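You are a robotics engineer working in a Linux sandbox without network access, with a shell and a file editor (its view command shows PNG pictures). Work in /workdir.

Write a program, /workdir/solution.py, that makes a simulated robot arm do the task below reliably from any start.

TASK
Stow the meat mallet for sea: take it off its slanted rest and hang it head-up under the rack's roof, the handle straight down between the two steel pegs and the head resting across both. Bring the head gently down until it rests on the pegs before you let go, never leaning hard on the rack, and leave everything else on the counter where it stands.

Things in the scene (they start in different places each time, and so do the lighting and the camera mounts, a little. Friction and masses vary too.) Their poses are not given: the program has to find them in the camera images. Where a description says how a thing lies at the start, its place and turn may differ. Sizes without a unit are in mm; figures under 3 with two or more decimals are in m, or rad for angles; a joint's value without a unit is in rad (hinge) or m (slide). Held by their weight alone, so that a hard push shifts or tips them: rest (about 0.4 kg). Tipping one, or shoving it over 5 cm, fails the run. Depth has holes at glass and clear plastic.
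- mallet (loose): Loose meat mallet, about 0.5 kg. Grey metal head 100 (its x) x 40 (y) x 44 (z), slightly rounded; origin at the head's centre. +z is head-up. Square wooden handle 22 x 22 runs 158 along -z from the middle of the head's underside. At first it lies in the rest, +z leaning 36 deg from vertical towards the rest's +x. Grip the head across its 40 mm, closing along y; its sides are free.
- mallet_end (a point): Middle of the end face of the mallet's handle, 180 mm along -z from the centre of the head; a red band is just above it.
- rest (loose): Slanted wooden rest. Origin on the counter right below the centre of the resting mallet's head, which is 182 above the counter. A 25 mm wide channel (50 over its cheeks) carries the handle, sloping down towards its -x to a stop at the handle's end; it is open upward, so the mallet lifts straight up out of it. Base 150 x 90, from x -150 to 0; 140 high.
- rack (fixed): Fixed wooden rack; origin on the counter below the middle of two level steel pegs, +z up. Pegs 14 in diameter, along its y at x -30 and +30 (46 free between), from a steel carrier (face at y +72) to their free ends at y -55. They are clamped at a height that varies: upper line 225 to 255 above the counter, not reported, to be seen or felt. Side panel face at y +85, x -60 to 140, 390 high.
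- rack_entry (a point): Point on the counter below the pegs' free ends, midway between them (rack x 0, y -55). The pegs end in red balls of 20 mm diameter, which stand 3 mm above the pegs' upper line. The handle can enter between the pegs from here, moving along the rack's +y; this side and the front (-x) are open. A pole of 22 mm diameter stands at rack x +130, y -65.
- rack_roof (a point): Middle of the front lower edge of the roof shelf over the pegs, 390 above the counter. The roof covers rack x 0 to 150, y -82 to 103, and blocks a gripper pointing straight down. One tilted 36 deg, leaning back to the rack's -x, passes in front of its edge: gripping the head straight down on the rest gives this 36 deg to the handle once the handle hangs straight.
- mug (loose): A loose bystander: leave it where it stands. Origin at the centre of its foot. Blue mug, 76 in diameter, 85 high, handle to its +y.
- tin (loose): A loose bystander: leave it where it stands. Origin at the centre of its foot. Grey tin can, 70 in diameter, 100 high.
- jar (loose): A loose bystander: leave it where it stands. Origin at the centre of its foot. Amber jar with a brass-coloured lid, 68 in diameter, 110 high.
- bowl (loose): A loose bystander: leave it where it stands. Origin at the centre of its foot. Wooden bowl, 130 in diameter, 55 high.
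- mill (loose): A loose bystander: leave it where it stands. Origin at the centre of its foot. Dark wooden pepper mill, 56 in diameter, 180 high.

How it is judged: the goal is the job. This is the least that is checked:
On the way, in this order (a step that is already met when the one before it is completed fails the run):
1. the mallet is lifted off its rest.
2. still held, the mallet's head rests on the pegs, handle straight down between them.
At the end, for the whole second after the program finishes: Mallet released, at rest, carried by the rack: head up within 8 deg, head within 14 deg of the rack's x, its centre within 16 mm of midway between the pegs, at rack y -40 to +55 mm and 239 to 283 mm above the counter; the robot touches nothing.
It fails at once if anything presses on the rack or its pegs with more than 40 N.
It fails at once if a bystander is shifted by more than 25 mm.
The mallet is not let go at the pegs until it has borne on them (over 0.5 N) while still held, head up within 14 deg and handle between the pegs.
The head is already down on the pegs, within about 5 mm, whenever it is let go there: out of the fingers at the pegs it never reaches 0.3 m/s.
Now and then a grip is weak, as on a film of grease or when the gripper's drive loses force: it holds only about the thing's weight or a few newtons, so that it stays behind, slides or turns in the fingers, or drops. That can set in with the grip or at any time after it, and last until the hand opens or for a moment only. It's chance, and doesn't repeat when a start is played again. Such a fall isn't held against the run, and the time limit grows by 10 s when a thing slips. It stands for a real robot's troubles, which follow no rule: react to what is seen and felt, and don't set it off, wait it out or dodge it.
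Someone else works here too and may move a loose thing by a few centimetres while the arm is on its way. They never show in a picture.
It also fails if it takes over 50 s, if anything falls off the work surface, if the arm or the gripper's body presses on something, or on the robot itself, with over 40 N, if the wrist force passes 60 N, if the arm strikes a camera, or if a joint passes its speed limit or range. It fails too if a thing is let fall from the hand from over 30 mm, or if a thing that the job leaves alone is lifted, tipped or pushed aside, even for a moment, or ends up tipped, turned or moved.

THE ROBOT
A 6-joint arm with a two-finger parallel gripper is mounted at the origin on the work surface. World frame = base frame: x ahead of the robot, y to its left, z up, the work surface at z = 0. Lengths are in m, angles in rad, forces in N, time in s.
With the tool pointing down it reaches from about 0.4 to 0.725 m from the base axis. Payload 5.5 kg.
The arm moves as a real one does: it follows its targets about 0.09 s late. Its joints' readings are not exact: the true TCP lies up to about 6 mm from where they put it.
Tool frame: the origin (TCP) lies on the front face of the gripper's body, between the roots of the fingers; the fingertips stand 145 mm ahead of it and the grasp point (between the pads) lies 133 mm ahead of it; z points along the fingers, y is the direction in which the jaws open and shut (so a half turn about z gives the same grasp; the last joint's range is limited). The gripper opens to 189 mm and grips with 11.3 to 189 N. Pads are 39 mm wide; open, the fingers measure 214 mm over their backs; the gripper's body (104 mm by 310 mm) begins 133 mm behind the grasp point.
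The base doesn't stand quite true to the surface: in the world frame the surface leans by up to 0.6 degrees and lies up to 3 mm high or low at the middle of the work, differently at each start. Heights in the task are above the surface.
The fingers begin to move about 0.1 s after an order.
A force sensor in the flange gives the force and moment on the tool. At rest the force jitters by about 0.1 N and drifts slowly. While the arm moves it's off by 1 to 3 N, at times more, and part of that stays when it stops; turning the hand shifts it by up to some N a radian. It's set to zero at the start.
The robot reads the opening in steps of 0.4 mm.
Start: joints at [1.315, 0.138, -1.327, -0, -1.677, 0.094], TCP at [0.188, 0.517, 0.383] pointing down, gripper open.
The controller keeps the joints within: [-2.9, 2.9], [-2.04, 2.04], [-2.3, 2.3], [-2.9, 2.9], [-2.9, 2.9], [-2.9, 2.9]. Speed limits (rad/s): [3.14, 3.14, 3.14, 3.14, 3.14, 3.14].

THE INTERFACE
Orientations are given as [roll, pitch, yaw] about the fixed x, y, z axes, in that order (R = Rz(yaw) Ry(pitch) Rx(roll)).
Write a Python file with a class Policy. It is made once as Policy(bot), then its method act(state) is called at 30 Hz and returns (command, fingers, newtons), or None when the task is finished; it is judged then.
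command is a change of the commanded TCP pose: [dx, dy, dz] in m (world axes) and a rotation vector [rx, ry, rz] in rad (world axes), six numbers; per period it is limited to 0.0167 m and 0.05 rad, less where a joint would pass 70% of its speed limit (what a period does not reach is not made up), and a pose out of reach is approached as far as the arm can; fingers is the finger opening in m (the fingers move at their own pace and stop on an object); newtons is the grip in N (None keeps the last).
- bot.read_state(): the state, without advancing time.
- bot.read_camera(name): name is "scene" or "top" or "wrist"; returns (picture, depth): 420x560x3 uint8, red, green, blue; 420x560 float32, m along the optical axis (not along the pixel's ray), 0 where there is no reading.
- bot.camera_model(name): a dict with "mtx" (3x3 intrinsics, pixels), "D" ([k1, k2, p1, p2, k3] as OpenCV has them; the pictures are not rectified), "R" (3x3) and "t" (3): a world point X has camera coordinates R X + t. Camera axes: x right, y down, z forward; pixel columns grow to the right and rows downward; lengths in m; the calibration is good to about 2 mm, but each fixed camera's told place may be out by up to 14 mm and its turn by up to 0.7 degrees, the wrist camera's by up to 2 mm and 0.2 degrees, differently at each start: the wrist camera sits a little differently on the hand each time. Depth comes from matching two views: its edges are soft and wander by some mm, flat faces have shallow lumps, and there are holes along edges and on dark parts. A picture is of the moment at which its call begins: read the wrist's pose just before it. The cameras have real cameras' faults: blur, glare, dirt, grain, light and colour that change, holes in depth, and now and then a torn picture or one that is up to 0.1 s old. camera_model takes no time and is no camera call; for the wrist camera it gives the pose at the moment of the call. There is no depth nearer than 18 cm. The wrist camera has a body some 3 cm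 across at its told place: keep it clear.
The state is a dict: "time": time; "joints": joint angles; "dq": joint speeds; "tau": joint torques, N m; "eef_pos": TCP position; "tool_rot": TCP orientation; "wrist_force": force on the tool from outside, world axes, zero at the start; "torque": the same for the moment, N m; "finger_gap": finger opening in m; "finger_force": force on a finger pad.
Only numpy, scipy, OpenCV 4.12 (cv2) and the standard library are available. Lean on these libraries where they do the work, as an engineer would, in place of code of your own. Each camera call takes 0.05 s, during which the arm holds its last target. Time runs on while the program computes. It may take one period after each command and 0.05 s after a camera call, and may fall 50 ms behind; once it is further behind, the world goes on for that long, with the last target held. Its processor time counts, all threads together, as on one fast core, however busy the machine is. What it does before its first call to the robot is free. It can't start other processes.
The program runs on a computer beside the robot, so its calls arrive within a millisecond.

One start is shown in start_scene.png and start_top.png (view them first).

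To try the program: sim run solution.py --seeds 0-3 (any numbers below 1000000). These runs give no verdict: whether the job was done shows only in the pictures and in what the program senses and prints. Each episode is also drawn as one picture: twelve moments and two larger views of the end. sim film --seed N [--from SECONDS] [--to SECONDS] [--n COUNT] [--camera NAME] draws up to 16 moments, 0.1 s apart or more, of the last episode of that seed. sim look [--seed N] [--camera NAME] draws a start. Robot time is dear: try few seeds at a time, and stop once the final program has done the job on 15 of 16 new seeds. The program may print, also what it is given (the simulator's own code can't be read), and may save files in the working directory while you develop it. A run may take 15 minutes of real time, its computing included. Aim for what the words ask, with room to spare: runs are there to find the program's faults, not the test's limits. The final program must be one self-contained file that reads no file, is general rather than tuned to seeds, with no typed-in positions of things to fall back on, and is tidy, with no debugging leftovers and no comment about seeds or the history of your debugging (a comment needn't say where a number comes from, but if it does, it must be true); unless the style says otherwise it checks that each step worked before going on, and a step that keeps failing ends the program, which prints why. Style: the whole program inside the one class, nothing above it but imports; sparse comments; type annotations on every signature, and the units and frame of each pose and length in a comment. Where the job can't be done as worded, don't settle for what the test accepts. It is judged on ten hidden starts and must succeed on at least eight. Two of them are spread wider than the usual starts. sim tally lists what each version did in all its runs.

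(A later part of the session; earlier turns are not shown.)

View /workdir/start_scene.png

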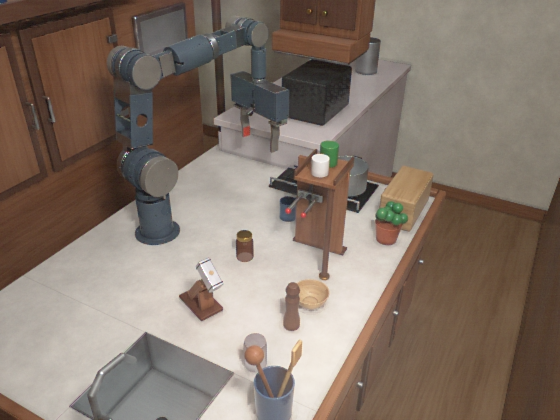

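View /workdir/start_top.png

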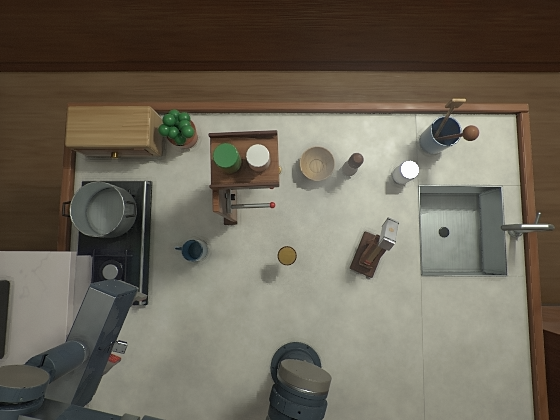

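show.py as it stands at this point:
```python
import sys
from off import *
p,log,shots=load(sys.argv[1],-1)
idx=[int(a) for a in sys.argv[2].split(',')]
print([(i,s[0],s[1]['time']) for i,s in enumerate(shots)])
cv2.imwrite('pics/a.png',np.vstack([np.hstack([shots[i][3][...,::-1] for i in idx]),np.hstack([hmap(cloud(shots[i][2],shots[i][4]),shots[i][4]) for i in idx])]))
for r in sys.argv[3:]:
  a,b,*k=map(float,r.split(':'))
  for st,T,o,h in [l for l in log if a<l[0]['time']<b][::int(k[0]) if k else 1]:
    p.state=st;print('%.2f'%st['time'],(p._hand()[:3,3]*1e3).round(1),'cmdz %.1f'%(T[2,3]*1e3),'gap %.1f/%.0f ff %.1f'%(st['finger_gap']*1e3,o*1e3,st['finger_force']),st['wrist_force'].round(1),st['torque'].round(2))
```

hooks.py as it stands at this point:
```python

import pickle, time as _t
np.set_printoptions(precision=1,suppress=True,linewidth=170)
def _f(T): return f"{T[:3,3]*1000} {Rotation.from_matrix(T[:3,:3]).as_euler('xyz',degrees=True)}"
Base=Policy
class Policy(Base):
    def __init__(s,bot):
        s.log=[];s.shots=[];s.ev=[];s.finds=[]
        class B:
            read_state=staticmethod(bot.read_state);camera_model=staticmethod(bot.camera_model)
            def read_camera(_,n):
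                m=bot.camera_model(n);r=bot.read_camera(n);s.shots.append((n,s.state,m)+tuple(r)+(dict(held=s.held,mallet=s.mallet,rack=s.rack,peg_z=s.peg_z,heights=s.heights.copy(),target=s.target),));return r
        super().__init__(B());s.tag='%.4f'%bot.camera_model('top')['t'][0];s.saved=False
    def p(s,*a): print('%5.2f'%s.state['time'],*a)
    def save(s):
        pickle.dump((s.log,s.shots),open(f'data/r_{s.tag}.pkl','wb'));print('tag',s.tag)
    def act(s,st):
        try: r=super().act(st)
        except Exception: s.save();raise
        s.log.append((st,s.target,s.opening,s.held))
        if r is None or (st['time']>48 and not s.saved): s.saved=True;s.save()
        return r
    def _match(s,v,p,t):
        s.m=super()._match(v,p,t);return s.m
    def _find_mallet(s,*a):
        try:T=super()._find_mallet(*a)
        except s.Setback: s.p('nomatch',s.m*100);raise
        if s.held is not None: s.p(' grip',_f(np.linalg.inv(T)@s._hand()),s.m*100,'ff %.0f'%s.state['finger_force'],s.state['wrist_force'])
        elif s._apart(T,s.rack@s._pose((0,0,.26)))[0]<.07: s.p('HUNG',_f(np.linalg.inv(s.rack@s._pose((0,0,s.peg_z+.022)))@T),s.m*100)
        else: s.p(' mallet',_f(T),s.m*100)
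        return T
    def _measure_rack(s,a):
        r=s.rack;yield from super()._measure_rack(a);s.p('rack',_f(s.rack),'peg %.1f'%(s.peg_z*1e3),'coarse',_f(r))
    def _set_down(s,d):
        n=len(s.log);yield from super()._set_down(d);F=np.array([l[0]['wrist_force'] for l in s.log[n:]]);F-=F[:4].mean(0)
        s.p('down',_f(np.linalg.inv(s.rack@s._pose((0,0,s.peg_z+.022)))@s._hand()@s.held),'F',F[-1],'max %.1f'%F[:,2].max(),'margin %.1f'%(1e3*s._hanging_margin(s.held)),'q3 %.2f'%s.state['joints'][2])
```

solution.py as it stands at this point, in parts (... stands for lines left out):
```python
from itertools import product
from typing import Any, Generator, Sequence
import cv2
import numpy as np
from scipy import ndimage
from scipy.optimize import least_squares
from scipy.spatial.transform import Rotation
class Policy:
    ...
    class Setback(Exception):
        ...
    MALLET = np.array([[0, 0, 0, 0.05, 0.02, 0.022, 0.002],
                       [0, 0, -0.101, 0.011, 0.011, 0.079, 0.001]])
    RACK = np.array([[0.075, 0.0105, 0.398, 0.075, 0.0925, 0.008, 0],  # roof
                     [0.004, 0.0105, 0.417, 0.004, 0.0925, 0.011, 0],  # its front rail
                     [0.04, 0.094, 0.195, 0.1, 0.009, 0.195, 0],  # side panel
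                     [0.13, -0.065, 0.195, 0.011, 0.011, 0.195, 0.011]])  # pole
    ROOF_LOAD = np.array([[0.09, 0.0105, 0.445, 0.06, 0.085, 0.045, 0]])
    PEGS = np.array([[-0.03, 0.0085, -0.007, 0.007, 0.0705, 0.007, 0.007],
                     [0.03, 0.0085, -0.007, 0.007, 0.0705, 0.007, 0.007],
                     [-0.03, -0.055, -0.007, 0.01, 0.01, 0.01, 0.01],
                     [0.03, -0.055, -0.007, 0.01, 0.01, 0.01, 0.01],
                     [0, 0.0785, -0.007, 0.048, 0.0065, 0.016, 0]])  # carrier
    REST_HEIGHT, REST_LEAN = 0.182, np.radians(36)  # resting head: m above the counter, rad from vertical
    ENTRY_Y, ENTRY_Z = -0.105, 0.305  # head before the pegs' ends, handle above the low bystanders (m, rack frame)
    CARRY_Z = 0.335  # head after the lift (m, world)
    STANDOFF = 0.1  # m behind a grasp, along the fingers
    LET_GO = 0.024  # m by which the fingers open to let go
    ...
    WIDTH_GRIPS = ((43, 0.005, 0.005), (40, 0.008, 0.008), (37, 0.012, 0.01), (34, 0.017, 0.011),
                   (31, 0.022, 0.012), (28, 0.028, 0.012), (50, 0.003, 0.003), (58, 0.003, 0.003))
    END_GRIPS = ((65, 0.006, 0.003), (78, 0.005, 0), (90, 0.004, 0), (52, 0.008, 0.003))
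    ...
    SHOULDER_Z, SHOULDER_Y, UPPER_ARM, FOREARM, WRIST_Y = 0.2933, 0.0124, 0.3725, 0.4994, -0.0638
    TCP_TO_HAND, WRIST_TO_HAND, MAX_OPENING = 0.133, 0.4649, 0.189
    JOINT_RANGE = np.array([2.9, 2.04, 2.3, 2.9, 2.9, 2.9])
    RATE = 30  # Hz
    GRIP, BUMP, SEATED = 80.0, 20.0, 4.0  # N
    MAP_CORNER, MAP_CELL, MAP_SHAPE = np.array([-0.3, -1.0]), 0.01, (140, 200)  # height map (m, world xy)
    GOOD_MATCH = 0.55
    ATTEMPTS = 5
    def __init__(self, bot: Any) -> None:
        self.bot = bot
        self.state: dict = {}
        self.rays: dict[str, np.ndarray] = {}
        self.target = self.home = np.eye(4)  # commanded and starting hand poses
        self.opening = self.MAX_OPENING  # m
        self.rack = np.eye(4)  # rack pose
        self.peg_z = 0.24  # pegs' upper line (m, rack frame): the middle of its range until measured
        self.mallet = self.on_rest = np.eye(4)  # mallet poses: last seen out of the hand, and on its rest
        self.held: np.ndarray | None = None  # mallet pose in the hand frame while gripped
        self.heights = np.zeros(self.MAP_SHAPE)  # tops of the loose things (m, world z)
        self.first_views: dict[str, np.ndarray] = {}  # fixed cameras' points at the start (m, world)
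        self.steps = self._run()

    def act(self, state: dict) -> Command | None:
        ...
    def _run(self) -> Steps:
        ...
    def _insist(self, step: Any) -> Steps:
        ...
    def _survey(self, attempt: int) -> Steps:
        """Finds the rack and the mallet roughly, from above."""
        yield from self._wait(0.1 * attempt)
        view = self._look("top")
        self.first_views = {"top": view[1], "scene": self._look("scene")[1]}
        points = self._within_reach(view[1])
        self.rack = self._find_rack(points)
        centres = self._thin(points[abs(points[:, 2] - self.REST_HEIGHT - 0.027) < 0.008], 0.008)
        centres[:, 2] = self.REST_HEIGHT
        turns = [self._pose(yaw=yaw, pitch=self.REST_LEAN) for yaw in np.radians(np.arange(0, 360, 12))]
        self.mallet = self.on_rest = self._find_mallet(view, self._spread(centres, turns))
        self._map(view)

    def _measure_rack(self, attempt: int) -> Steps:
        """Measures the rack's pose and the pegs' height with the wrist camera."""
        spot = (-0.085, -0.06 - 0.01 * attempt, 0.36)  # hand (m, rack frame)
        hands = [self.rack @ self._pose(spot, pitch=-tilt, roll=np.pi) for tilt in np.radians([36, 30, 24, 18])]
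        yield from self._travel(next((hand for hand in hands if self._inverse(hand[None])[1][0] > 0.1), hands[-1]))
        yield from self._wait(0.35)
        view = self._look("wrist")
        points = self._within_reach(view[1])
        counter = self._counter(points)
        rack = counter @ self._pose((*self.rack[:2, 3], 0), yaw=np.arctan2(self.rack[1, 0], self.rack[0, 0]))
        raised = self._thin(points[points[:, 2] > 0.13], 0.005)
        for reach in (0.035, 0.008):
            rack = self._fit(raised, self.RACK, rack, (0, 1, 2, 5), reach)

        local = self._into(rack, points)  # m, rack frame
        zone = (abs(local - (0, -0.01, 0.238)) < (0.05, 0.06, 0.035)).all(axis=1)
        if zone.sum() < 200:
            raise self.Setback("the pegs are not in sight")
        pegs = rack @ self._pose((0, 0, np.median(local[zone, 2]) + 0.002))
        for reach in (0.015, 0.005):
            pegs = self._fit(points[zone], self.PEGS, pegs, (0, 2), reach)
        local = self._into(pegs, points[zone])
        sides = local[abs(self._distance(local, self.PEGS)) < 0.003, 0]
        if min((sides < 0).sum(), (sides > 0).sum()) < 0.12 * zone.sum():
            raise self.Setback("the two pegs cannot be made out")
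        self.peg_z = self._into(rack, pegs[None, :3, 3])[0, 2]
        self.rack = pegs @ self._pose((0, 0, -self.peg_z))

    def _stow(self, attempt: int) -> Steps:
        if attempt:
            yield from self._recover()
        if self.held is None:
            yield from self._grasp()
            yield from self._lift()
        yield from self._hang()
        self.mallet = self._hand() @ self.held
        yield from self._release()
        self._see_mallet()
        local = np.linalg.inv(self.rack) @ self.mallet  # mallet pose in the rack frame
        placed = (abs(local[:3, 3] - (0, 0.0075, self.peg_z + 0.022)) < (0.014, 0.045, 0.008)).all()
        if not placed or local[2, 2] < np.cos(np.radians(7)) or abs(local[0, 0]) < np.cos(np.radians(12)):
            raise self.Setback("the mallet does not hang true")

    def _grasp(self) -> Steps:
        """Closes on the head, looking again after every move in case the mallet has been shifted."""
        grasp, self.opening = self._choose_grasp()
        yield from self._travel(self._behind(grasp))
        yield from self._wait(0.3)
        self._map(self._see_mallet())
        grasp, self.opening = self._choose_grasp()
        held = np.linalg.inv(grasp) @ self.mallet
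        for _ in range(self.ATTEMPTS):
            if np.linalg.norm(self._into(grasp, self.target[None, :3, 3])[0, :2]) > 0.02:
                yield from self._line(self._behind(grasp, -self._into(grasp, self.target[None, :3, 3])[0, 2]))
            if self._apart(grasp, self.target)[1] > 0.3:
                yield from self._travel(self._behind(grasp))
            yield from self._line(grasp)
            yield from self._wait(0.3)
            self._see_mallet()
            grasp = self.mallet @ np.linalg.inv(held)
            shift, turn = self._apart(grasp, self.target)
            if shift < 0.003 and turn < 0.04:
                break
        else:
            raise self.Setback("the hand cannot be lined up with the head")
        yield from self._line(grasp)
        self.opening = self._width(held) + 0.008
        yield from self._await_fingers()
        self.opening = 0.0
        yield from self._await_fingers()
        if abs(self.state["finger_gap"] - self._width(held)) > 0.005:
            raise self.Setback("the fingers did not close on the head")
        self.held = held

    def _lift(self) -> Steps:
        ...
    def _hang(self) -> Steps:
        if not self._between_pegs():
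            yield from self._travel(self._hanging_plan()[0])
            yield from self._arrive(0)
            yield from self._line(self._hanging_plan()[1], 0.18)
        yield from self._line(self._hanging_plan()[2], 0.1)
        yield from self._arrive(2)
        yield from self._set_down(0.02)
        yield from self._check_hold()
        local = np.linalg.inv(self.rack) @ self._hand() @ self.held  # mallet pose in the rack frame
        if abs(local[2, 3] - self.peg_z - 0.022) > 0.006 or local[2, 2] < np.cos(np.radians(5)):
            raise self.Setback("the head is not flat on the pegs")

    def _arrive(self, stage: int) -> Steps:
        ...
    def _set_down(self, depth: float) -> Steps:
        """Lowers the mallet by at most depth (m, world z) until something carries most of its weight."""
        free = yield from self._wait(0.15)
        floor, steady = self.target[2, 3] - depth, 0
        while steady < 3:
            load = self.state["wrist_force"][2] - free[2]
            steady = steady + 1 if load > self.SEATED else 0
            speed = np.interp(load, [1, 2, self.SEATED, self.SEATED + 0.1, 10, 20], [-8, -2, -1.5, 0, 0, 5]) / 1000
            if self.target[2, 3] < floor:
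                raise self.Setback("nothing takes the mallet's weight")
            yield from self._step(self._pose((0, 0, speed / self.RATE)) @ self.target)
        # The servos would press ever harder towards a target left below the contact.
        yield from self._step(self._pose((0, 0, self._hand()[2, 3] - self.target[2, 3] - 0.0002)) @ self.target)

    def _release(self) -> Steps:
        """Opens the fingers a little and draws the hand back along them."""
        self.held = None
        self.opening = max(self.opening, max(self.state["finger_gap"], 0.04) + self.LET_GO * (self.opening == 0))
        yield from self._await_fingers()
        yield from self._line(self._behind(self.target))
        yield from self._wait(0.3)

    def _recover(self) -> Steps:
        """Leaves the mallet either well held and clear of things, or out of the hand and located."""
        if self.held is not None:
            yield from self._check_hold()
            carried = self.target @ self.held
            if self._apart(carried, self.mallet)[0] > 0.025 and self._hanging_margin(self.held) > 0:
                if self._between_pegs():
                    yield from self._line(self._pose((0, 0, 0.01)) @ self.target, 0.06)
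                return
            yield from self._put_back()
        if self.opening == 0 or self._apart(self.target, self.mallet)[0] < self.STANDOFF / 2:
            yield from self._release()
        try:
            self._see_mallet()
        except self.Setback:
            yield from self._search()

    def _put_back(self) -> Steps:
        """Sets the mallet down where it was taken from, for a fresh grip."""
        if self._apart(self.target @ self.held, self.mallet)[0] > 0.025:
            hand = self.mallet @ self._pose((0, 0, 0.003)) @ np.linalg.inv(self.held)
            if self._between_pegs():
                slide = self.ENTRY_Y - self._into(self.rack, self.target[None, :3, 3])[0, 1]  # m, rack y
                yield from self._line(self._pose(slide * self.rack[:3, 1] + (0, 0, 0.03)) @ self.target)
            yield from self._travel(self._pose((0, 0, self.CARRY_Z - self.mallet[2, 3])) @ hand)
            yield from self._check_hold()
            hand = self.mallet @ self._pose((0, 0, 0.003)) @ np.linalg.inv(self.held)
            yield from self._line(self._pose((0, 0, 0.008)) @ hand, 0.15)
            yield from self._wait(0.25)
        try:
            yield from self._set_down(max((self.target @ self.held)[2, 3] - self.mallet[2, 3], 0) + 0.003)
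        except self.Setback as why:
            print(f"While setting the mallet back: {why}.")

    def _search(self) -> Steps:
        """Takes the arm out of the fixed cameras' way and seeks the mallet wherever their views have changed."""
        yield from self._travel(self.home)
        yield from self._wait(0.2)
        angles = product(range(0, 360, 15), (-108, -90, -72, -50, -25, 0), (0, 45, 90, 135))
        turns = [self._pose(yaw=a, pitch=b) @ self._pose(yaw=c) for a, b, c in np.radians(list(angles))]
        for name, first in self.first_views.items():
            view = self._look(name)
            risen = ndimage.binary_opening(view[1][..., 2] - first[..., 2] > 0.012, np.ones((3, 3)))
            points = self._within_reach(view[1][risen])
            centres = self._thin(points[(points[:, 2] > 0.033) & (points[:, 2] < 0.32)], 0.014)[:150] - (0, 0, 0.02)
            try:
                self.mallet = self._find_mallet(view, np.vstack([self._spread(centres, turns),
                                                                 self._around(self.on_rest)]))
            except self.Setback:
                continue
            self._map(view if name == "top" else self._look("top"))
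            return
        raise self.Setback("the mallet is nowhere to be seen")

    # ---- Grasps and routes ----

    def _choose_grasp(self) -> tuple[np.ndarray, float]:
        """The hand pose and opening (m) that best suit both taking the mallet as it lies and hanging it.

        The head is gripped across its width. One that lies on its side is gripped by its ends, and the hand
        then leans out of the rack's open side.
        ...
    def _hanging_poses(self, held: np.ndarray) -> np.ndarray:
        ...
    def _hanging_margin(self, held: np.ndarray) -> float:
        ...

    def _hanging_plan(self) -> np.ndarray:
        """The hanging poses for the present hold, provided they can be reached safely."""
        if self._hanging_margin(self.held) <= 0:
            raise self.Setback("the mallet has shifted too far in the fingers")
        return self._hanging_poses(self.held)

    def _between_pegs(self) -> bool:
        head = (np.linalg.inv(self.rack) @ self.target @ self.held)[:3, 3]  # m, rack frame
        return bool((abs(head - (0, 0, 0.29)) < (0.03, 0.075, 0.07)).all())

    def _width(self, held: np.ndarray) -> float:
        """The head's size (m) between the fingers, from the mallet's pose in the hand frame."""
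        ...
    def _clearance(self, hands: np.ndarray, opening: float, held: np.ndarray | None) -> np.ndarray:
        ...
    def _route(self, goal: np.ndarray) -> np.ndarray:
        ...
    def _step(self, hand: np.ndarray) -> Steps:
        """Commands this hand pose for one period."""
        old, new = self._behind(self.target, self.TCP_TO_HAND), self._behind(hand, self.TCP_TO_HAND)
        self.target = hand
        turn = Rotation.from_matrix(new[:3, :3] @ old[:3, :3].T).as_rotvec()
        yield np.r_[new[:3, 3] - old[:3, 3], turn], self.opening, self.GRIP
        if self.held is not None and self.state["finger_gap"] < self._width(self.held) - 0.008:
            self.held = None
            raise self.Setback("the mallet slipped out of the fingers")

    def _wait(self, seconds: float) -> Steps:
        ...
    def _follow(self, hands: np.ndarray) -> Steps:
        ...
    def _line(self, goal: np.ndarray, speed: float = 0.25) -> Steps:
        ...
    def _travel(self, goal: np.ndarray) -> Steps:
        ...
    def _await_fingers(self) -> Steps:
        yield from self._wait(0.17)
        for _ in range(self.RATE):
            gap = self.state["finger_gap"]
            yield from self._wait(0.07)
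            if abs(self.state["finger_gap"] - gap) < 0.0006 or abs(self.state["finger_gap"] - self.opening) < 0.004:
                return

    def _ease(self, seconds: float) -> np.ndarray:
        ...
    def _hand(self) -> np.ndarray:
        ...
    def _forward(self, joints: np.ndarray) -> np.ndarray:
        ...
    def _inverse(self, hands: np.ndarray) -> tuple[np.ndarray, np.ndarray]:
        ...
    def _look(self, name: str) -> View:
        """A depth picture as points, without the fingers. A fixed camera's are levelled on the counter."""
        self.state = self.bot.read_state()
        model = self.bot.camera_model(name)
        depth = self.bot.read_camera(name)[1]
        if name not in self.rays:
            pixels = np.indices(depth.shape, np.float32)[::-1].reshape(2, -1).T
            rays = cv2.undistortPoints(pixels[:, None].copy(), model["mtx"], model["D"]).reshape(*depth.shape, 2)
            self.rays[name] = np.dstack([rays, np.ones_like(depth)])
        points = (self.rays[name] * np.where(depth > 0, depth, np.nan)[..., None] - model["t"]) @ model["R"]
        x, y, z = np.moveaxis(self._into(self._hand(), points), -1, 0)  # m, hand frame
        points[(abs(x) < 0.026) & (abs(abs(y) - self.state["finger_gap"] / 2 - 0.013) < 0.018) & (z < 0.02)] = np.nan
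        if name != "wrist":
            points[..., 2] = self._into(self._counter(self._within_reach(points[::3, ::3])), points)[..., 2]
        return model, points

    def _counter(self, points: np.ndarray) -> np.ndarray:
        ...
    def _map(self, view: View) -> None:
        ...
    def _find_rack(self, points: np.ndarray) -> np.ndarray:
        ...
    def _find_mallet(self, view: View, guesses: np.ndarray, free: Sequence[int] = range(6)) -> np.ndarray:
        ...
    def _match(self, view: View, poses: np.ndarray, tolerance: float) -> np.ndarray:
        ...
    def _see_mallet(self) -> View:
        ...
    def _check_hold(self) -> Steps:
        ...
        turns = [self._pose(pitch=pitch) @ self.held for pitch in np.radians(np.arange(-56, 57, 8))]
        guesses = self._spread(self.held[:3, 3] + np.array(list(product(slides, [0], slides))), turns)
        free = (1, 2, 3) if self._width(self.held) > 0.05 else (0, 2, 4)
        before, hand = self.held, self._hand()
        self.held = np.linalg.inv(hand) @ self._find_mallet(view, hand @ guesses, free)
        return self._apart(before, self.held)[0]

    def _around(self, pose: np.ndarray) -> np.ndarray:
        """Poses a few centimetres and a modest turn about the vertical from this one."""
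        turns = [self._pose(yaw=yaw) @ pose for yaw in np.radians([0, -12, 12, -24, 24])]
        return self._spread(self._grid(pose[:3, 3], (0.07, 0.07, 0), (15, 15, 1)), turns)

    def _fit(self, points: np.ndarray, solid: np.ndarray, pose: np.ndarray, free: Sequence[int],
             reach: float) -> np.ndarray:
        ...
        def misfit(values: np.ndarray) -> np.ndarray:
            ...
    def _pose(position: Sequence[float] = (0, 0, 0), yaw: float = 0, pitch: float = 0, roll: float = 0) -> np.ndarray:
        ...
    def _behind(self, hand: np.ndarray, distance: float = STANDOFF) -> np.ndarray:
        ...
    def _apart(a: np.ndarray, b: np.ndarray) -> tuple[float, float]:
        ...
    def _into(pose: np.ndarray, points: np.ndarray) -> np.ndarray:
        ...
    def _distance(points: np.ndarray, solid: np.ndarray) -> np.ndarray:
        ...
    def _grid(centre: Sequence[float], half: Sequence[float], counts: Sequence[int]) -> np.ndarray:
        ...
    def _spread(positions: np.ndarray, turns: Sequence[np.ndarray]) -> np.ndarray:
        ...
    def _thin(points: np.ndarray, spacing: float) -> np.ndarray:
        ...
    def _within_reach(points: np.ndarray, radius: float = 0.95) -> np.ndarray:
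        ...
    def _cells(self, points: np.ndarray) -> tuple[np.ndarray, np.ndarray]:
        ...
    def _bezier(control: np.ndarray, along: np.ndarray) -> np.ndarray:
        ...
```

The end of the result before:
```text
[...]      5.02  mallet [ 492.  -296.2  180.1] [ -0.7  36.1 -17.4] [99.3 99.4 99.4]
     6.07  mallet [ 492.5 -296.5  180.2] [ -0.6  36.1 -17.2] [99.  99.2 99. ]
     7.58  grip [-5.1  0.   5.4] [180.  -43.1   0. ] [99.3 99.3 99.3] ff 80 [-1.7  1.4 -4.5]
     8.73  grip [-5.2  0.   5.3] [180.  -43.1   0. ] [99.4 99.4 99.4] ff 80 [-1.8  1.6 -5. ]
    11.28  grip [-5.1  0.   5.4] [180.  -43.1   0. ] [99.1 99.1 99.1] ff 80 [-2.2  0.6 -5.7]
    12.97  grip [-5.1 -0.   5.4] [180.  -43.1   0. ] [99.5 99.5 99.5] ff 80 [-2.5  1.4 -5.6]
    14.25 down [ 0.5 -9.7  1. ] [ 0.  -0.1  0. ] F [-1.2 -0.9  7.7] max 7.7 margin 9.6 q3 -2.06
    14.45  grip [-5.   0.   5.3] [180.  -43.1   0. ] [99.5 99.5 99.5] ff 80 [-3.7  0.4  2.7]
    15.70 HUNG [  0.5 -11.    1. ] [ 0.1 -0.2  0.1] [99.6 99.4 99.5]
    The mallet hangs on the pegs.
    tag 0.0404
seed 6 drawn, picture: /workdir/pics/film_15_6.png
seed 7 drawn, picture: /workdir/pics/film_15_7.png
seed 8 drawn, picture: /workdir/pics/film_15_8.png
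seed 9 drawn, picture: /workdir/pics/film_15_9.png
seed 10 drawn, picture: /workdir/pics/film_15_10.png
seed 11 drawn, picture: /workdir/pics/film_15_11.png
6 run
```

```bash
cd /workdir; python3 - <<'E'
s=open('/workdir/solution.py').read()
def rep(a,b):
    global s
    assert s.count(a)==1,(s.count(a),a)
    s=s.replace(a,b)
def body(name,nxt,new):
    global s
    a=s.index(f"    def {name}(");b=s.index(nxt,a)
    s=s[:a]+new+s[b:]
rep("""        self.steps = self._run()""","""        self.top_error = np.zeros(3)  # what to add to the top camera's points (m, world)
        self.steps = self._run()""")
rep("""        self.first_views: dict[str, np.ndarray] = {}  # fixed cameras' points at the start (m, world)""","""        self.first_views: dict[str, Policy.View] = {}""")
rep("""{"top": view[1], "scene": self._look("scene")[1]}""","""{"top": view, "scene": self._look("scene")}""")
rep("for reach in (0.035, 0.008):","for reach in (0.05, 0.02, 0.008):")
rep("""        self.rack = pegs @ self._pose((0, 0, -self.peg_z))
""","""        self.top_error = np.r_[pegs[:2, 3] - self.rack[:2, 3], 0]
        self.rack = pegs @ self._pose((0, 0, -self.peg_z))
        self.mallet = self.on_rest = self._pose(self.top_error) @ self.mallet
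        self.heights = ndimage.shift(self.heights, self.top_error[:2] / self.MAP_CELL, order=0)
""")
rep("""        if name != "wrist":
            points[..., 2] = self._into(self._counter(self._within_reach(points[::3, ::3])), points)[..., 2]
        return model, points
""","""        if name == "wrist":
            return model, points
        told = self._counter(self._within_reach(points[::3, ::3])) @ self._pose(-self.top_error * (name == "top"))
        return {**model, "R": model["R"] @ told[:3, :3], "t": model["R"] @ told[:3, 3] + model["t"]}, self._into(told, points)
""")
rep("""        self.held = held

""","""        if (yield from self._wait(0.07)) is not None and self.state["finger_force"] < self.GRIP / 2:
            raise self.Setback("the fingers do not press firmly")
        self.held = held

""".replace("if (yield from self._wait(0.07)) is not None and self","yield from self._wait(0.07)\n        if self"))
body("_release","    # ---- Grasps",'''    def _release(self) -> Steps:
        """Opens the fingers a little and draws the hand back along them."""
        self.held, self.opening = None, max(self.opening, self.span + self.LET_GO)
        yield from self._await_fingers()
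        yield from self._line(self._behind(self.target))
        yield from self._wait(0.3)

    def _recover(self) -> Steps:
        """Leaves the mallet either well held and clear of things, or out of the hand and located."""
        if self.held is not None:
            yield from self._check_hold()
            if self._apart(self.target @ self.held, self.mallet)[0] > 0.025 and self._hanging_margin(self.held) > 0:
                yield from self._line(self._pose((0, 0, 0.01)) @ self.target, 0.06)
                return
            yield from self._put_back()
        if self.opening == 0 or self._apart(self.target, self.mallet)[0] < self.STANDOFF / 2:
            yield from self._release()
        try:
            self._see_mallet(self._around(self.on_rest), self._around(self._on_pegs()))
        except self.Setback:
            yield from self._search()

    def _put_back(self) -> Steps:
        """Sets the mallet down where it was taken from, for a fresh grip."""
        if self._apart(self.target @ self.held, self.mallet)[0] > 0.025:
            place = self.mallet @ self._pose((0, 0, 0.003))  # short of the rest's stop
            if self._between_pegs():
                slide = self.ENTRY_Y - self._into(self.rack, self.target[None, :3, 3])[0, 1]  # m, rack y
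                yield from self._line(self._pose(slide * self.rack[:3, 1] + (0, 0, 0.03)) @ self.target)
            yield from self._travel(self._pose((0, 0, self.CARRY_Z - place[2, 3])) @ place @ np.linalg.inv(self.held))
            yield from self._check_hold()
            yield from self._line(self._pose((0, 0, 0.008)) @ place @ np.linalg.inv(self.held), 0.15)
            yield from self._wait(0.25)
        height = (self.target @ self.held)[2, 3] - self.mallet[2, 3]  # m, world z
        if height > 0.003:
            yield from self._set_down(height + 0.001)

    def _search(self) -> Steps:
        """Takes the arm out of the fixed cameras' way and seeks the mallet wherever their views have changed."""
        yield from self._travel(self.home)
        yield from self._wait(0.2)
        angles = product(range(0, 360, 15), (-108, -90, -72, -50, -25, 0), (0, 45, 90, 135))
        turns = [self._pose(yaw=a, pitch=b) @ self._pose(yaw=c) for a, b, c in np.radians(list(angles))]
        for name, (_, first) in self.first_views.items():
            view = self._look(name)
            risen = ndimage.binary_opening(view[1][..., 2] - first[..., 2] > 0.012, np.ones((3, 3)))
            points = self._within_reach(view[1][risen])
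            centres = self._thin(points[(points[:, 2] > 0.033) & (points[:, 2] < 0.32)], 0.014) - (0, 0, 0.02)
            guesses = np.vstack([self._spread(centres[::len(centres) // 150 + 1], turns), self._around(self.on_rest)])
            try:
                self.mallet = self._find_mallet(view, guesses)
            except self.Setback:
                continue
            self._map(view if name == "top" else self._look("top"))
            return
        raise self.Setback("the mallet is nowhere to be seen")

''')
rep("""        yield from self._set_down(0.02)
""","""        if not (yield from self._set_down(0.016)):
            raise self.Setback("the pegs do not take the mallet's weight")
""")
rep("""                raise self.Setback("nothing takes the mallet's weight")""","""                return False""")
rep("""- 0.0002)) @ self.target)
""","""- 0.0002)) @ self.target)
        return True
""")
rep('''"""Lowers the mallet by at most depth (m, world z) until something carries most of its weight."""''','''"""Lowers the mallet by at most depth (m, world z), and tells whether something took its weight."""''')
rep("""        self.opening = self._width(held) + 0.008
""","""        self.span = self._width(held)
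        self.opening = self.span + 0.008
""")
rep("""["finger_gap"] - self._width(held)) > 0.005""","""["finger_gap"] - self.span) > 0.005""")
rep("< self._width(self.held) - 0.008","< self.span - 0.008")
rep("""        self.rack = np.eye(4)  # rack pose""","""        self.span = 0.04  # the head's size between the fingers at the last grip (m)
        self.rack = np.eye(4)  # rack pose""")
rep("""    def _between_pegs(""","""    def _on_pegs(self) -> np.ndarray:
        \"\"\"The pose of a mallet that hangs at the middle of the pegs.\"\"\"
        return self.rack @ self._pose((0, 0, self.peg_z + self.MALLET[0, 5]))

    def _between_pegs(""")
body("_see_mallet","    def _around",'''    def _spot(self, guesses: np.ndarray, free: Sequence[int] = range(6)) -> tuple[np.ndarray, View]:
        """The mallet's pose from the wrist camera, which is given a second picture if the first shows nothing."""
        view = self._look("wrist")
        try:
            return self._find_mallet(view, guesses, free), view
        except self.Setback:
            view = self._look("wrist")
            return self._find_mallet(view, guesses, free), view

    def _see_mallet(self, *guesses: np.ndarray) -> View:
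        """Updates the loose mallet's pose, seeking it round where it last was and at any further guessed poses."""
        self.mallet, view = self._spot(np.vstack([self._around(self.mallet), *guesses]))
        if abs(self.mallet[2, 3] - self.REST_HEIGHT) < 0.015:
            self.on_rest = self.mallet
        return view

    def _check_hold(self) -> Steps:
        """Measures the mallet's pose between the fingers and returns how far (m) the head has slid."""
        yield from self._wait(0.2)
        slides = np.linspace(-0.024, 0.024, 9)  # m, hand x and z
        turns = [self._pose(pitch=pitch) @ self.held for pitch in np.radians(np.arange(-72, 73, 9))]
        guesses = self._spread(self.held[:3, 3] + np.array(list(product(slides, [0], slides))), turns)
        mallet = self._spot(self._hand() @ guesses, (1, 2, 3) if self.span > 0.05 else (0, 2, 4))[0]
        before, self.held = self.held, np.linalg.inv(self._hand()) @ mallet
        return self._apart(before, self.held)[0]

''')
open('/workdir/solution.py','w').write(s)
h=open('hooks.py').read()
h=h.replace("n=len(s.log);yield from super()._set_down(d);","n=len(s.log);ok=yield from super()._set_down(d);")+"        return ok\n"
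open('hooks.py','w').write(h)
E
cat > inject.py <<'E'

Logged=Policy
class Policy(Logged):
    t0=None;n=0
    def act(s,st):
        r=super().act(st)
        if s.held is not None and s.t0 is None: s.t0=st['time']
        delay,frames=PLAN.get(s.tag,PLAN.get('*'))
        if r is not None and s.t0 and st['time']>s.t0+delay and s.n<frames:
            if s.n==0: s.p('INJECT',_f(np.linalg.inv(s.rack)@s._hand()))
            s.n+=1;return r[0],0.046,r[2]
        return r
E
(cat solution.py hooks.py inject.py; echo "PLAN={'0.0347':(2.9,7),'0.0779':(1.4,7),'0.0404':(5.3,7)}") > devi.py; sim run devi.py --seeds 9-11
```

```text
seed 9: ran (18.57 s, 1.92 s of it while the program computed)
  peaks (forces smoothed over 0.04 s; joint_speed as a share of its limit): {'wrist_N': 7.21, 'joint_speed': 0.33}
  printed:
     0.05  mallet [ 524.5 -370.4  181.6] [ -2.9  34.7 -21.3] [84.3 83.4 84.3]
     2.44 rack [599.  170.9  -0.8] [-0.8  0.5  0.7] peg 224.5 coarse [618.7 179.    0. ] [ 0.   0.  -0.2]
     4.66  mallet [ 514.4 -373.3  183.5] [ -0.2  36.7 -18.5] [99.2 99.4 99.2]
     5.67  mallet [ 514.5 -373.9  183.9] [ -0.3  36.6 -18.8] [99.2 99.3 99.4]
     7.26  grip [-4.9 -0.   5. ] [180.  -43.1   0. ] [99.4 99.4 99.4] ff 80 [-2.6 -1.5 -5. ]
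     8.38  grip [-4.9 -0.   5. ] [180.  -43.1   0. ] [99. 99. 99.] ff 80 [-2.7 -1.7 -4.9]
     9.59 INJECT [ -17.5 -276.3  334.6] [174.3 -30.8  -7.4]
    10.0 s: the mallet slipped out of the fingers; trying again.
    11.36 nomatch [53.8 42.9 45.8]
    11.41 nomatch [46.5 36.7 43.3]
    13.84 nomatch [21.3 30.5 19.3]
    14.28 nomatch [53.2 35.5  8.9]
    14.3 s: the mallet is nowhere to be seen; trying again.
    14.54 nomatch [0. 0. 0.]
    14.59 nomatch [0. 0. 0.]
    14.97 nomatch [31.1 29.8 24. ]
    15.20 nomatch [51.3 52.9 30.3]
    15.2 s: the mallet is nowhere to be seen; trying again.
    15.54 nomatch [0. 0. 0.]
    15.59 nomatch [0. 0. 0.]
    15.97 nomatch [26.7 41.  41. ]
    16.15 nomatch [24.5 13.  33. ]
    16.1 s: the mallet is nowhere to be seen; trying again.
    16.35 nomatch [0. 0. 0.]
    16.40 nomatch [0. 0. 0.]
    16.78 nomatch [41.7 24.  34.4]
    17.10 nomatch [36.4 23.1 33.1]
    Giving up: the mallet is nowhere to be seen.
    tag 0.0347
seed 10: ran (18.73 s, 2.3 s of it while the program computed)
  peaks (forces smoothed over 0.04 s; joint_speed as a share of its limit): {'wrist_N': 8.48, 'joint_speed': 0.31}
  printed:
     0.05  mallet [ 495.3 -357.2  181. ] [ -0.4  35.2 -35.5] [92.7 92.7 92.7]
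     2.33 rack [593.1 223.8   0. ] [-0.2  0.6  8.6] peg 233.1 coarse [596.9 230.6   0. ] [0.  0.  6.3]
     4.64  mallet [ 502.3 -357.8  181.1] [ -0.5  37.1 -34.5] [99.3 99.3 99.3]
     5.69  mallet [ 502.3 -359.   181.4] [  0.4  37.  -33.3] [99.3 99.3 99.3]
     7.28  grip [-6.2  0.   7. ] [180.  -41.5   0. ] [99.4 99.4 99.4] ff 80 [ 1.8  0.5 -5.8]
     8.09 INJECT [-180.9 -563.3  321.2] [-179.1   -6.5  -42.3]
     8.43 nomatch [25.  20.5 34.5]
     8.47 nomatch [35.9 20.7 25.8]
    8.5 s: the mallet is not where it was expected; trying again.
    8.6 s: the mallet slipped out of the fingers; trying again.
     9.89 nomatch [47.7 47.7 48.3]
     9.94 nomatch [48.  48.  50.7]
    14.14 nomatch [46.4 48.4 18. ]
    14.57 nomatch [15.8 40.3 39.7]
    14.6 s: the mallet is nowhere to be seen; trying again.
    15.00 nomatch [0. 0. 0.]
    15.05 nomatch [0. 0. 0.]
    15.43 nomatch [12.9 25.3 23.5]
    15.85 nomatch [37.8 23.2 37.2]
    15.8 s: the mallet is nowhere to be seen; trying again.
    16.27 nomatch [0. 0. 0.]
    16.32 nomatch [0. 0. 0.]
    16.70 nomatch [27.   7.8 30.3]
    16.99 nomatch [46.7 53.9 34.9]
    Giving up: the mallet is nowhere to be seen.
    tag 0.0779
seed 11: ran (28.36 s, 0.12 s of it while the program computed)
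  peaks (forces smoothed over 0.04 s; joint_speed as a share of its limit): {'wrist_N': 44.22, 'joint_speed': 0.44}
  printed:
     0.05  mallet [ 482.2 -303.6  181.3] [ -1.5  35.5 -16.7] [89.5 89.5 89.4]
     2.36 rack [492.5 336.2  -4.2] [-1.  -0.1 -2.1] peg 238.2 coarse [483.6 335.5   0. ] [ 0.   0.  -1.8]
     4.97  mallet [ 492.1 -296.6  180.1] [ -1.2  36.1 -17.6] [99.4 99.4 99.4]
     6.03  mallet [ 492.6 -296.7  180.1] [ -0.5  36.2 -16.9] [99.5 99.5 99.5]
     7.61  grip [-5.   0.   5.3] [180. -43.   0.] [99.7 99.7 99.7] ff 80 [-1.4  1.1 -4.9]
     8.76  grip [-5.   0.   5.2] [180.  -42.9   0. ] [99.4 99.4 99.4] ff 80 [-1.7  1.3 -5. ]
    11.31  grip [-5.   0.   5.2] [180. -43.   0.] [99.1 99.1 99.1] ff 80 [-2.4  0.9 -5.8]
    12.32 INJECT [ -4.7 -11.5 308.1] [179.8 -43.    0.1]
    13.1 s: the hand met something; trying again.
    13.26  grip [ -7.9   0.  -22.1] [180.  -43.3   0. ] [99.3 99.3 99.4] ff 78 [-2.9  0.9 -5.9]
    16.64  grip [ -7.7   0.  -22.1] [180. -43.   0.] [90.7 89.7 90.8] ff 78 [-1.5  1.7 -4. ]
    18.3 s: the hand met something; trying again.
    18.49  grip [ -6.8   0.  -22.1] [180.  -45.6   0. ] [82.3 82.4 91.4] ff 79 [-1.5  1.9 -4.1]
    19.61  grip [ -8.1   0.  -22. ] [180.  -45.3   0. ] [82.7 68.1 82.7] ff 79 [-1.5  1.1 -3.8]
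    21.3 s: the hand met something; trying again.
    21.46  grip [ -7.8   0.  -21.9] [180.  -47.2   0. ] [80.4 71.6 77.3] ff 80 [-1.4  1.2 -4. ]
    22.57  grip [ -7.8   0.  -21.9] [180.  -47.3   0. ] [80.6 75.7 80.6] ff 80 [-1.4  1.2 -4.2]
    24.2 s: the hand met something; trying again.
    24.43  grip [  2.    0.  -21.8] [180.  -49.2   0. ] [78.9 69.6 80.3] ff 80 [-1.5  1.8 -4.1]
    25.54  grip [ 21.6   0.  -22. ] [180.  -48.8   0. ] [71.4 69.5 76.4] ff 80 [-2.1  1.2 -3.8]
    Giving up: the hand met something.
    tag 0.0404
seed 9 drawn, picture: /workdir/pics/film_18_9.png
seed 10 drawn, picture: /workdir/pics/film_18_10.png
seed 11 drawn, picture: /workdir/pics/film_18_11.png
3 run
```

View /workdir/pics/film_18_9.png

View /workdir/pics/film_18_10.png

```bash
cd /workdir; python3 show.py 0.0404 8,9,10 12.3:13.4:2
```

View /workdir/pics/a.png

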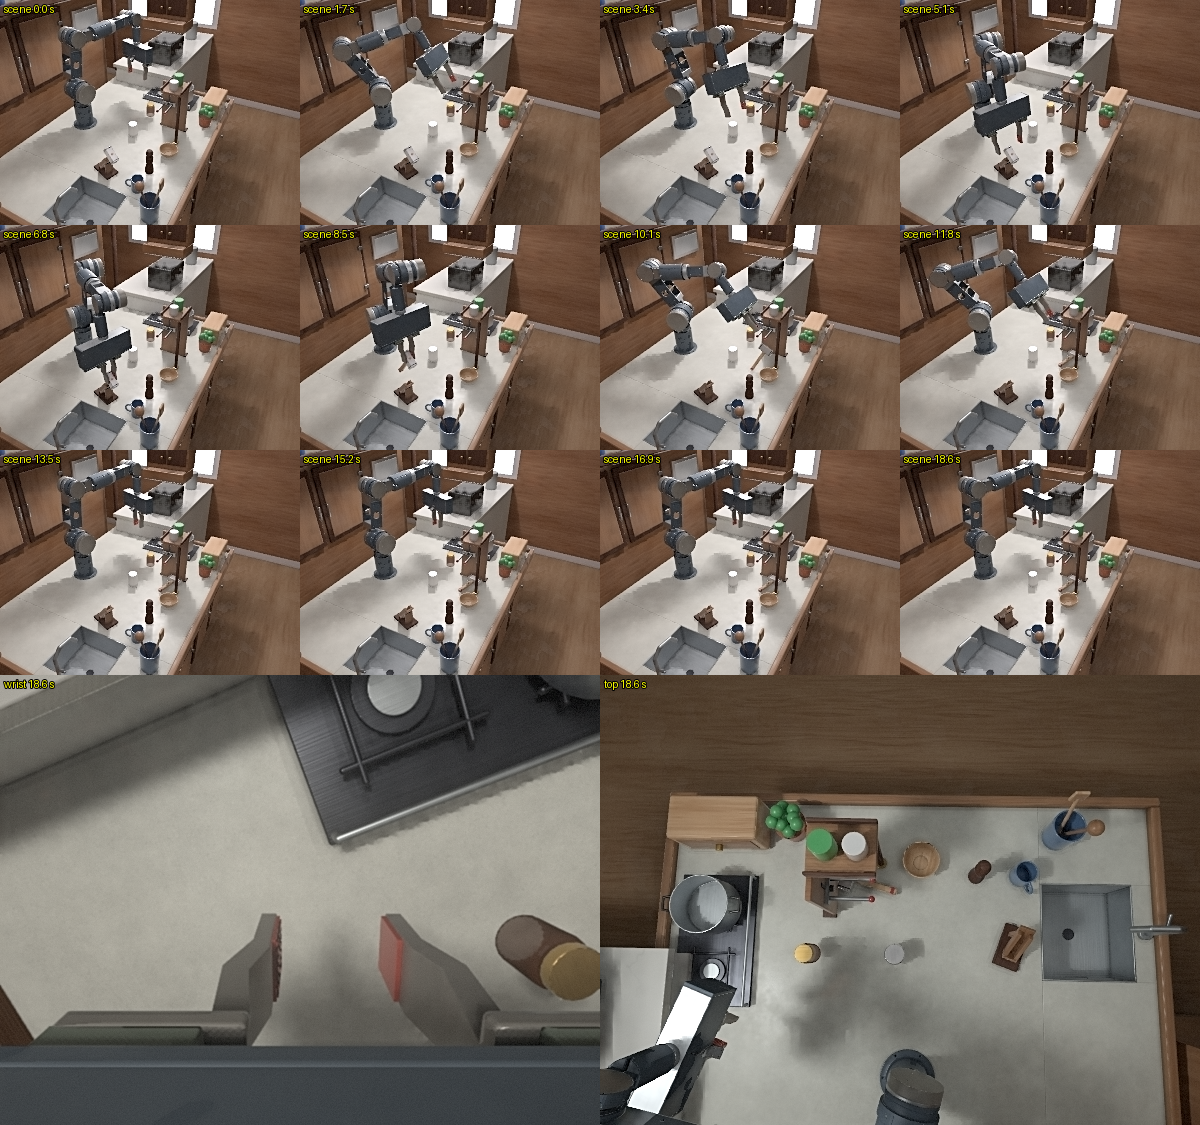

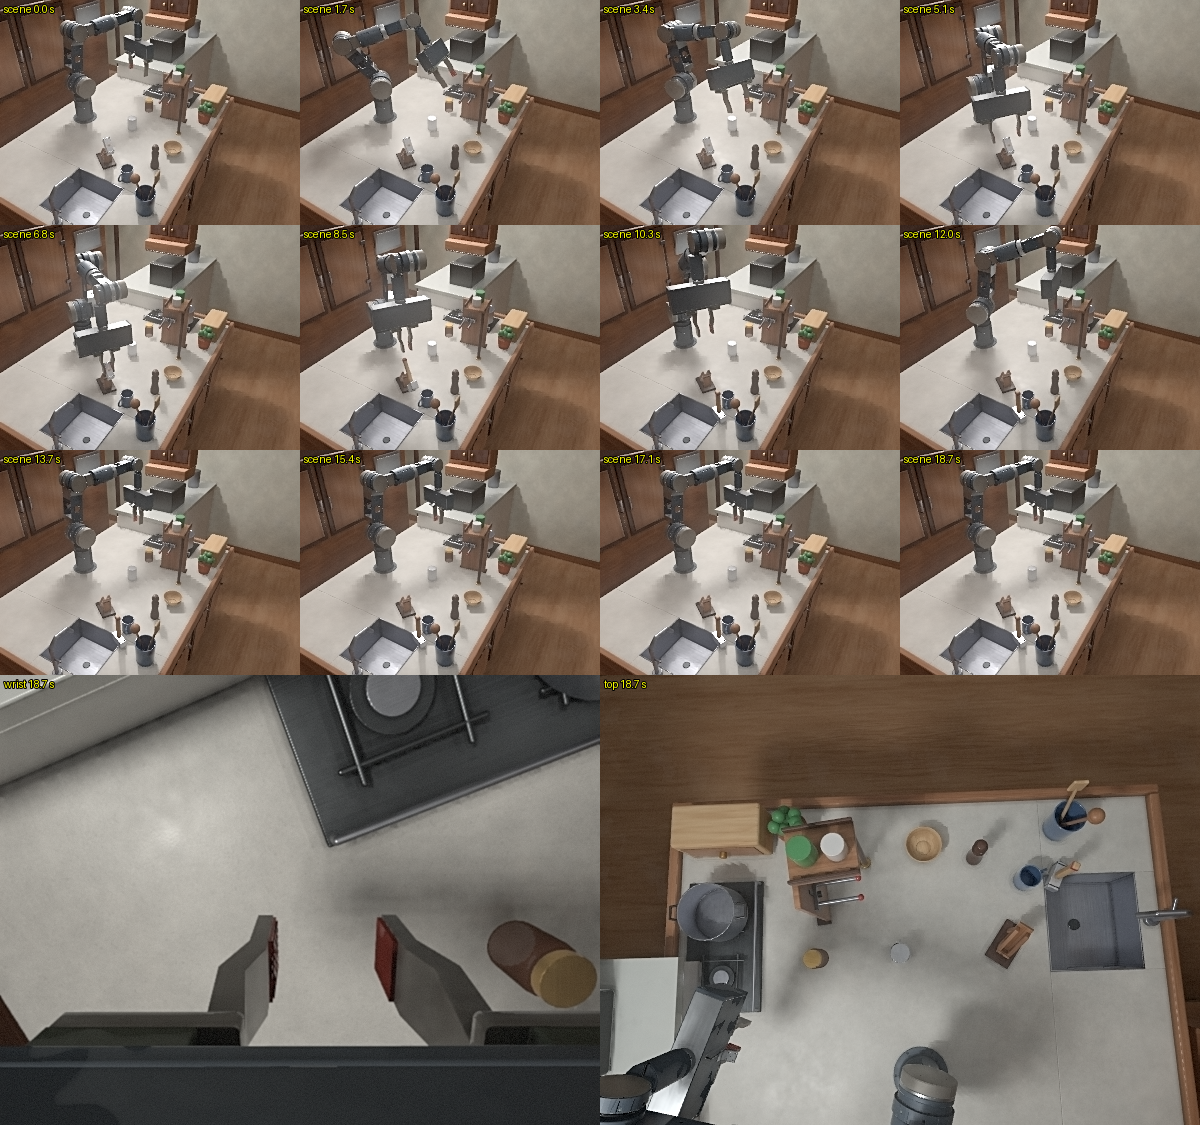

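```text
[(0, 'top', 0.0), (1, 'scene', 0.05), (2, 'wrist', 2.3583), (3, 'wrist', 4.975), (4, 'wrist', 6.025), (5, 'wrist', 7.6083), (6, 'wrist', 8.7583), (7, 'wrist', 11.3083), (8, 'wrist', 13.2583), (9, 'wrist', 16.6417), (10, 'wrist', 18.4917), (11, 'wrist', 19.6083), (12, 'wrist', 21.4583), (13, 'wrist', 22.575), (14, 'wrist', 24.425), (15, 'wrist', 25.5417)]
12.32 [487.1 330.  304.1] cmdz 299.4 gap 39.9/0 ff 79.9 [-2.7  0.2 -7. ] [ 0.12  3.49 -0.08]
12.39 [487.6 331.6 304.6] cmdz 293.7 gap 39.9/0 ff 79.9 [-3.1 -0.4 -5.8] [ 0.09  3.42 -0.1 ]
12.46 [488.4 333.4 303.1] cmdz 287.3 gap 42.4/0 ff 0.0 [-2.6  2.4  1.6] [0.2  2.2  0.09]
12.53 [488.4 333.5 297.4] cmdz 280.8 gap 45.0/0 ff 0.0 [-3.2  0.4  0.3] [0.15 2.37 0.03]
12.59 [487.9 333.3 290.1] cmdz 275.1 gap 45.8/0 ff 0.0 [-1.8  0.1 -0.2] [ 0.05  2.42 -0.06]
12.66 [487.4 332.5 282.6] cmdz 270.9 gap 46.1/0 ff 0.0 [-3.6  1.4 -2.8] [0.13 2.58 0.  ]
12.72 [488.  332.6 278.4] cmdz 270.9 gap 39.9/0 ff 78.7 [-9.6 -3.2 33.2] [-0.81 -2.39 -0.39]
12.79 [489.6 333.1 278.4] cmdz 275.1 gap 39.9/0 ff 78.6 [-8.7 -1.6 39. ] [-1.39 -3.86 -0.66]
12.86 [489.6 333.1 278.4] cmdz 280.8 gap 39.9/0 ff 78.6 [-6.9 -1.3 35.2] [-1.19 -3.62 -0.54]
12.93 [489.4 332.6 278.7] cmdz 287.3 gap 39.9/0 ff 78.4 [-0.8  3.6 -2.3] [0.48 2.37 0.35]
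12.99 [488.1 330.6 280.1] cmdz 293.7 gap 39.9/0 ff 78.4 [-3.4 -0.5 -9.5] [ 0.08  3.83 -0.13]
13.06 [487.7 329.9 285.6] cmdz 296.7 gap 39.9/0 ff 78.4 [-3.2  0.9 -6.9] [ 0.14  3.49 -0.06]
13.12 [487.9 330.2 291.9] cmdz 296.7 gap 39.9/0 ff 78.4 [-3.   0.8 -2.2] [ 0.17  3.   -0.01]
13.19 [487.9 330.7 294.8] cmdz 296.7 gap 39.9/0 ff 78.4 [-2.3  0.7 -4.2] [0.21 3.17 0.02]
13.26 [487.6 330.9 295.5] cmdz 296.9 gap 39.9/0 ff 78.4 [-2.9  0.9 -5.9] [ 0.2   3.34 -0.  ]
13.38 [487.4 330.9 295.8] cmdz 298.4 gap 39.9/0 ff 78.4 [-1.5  2.  -6.9] [0.32 3.28 0.12]
```

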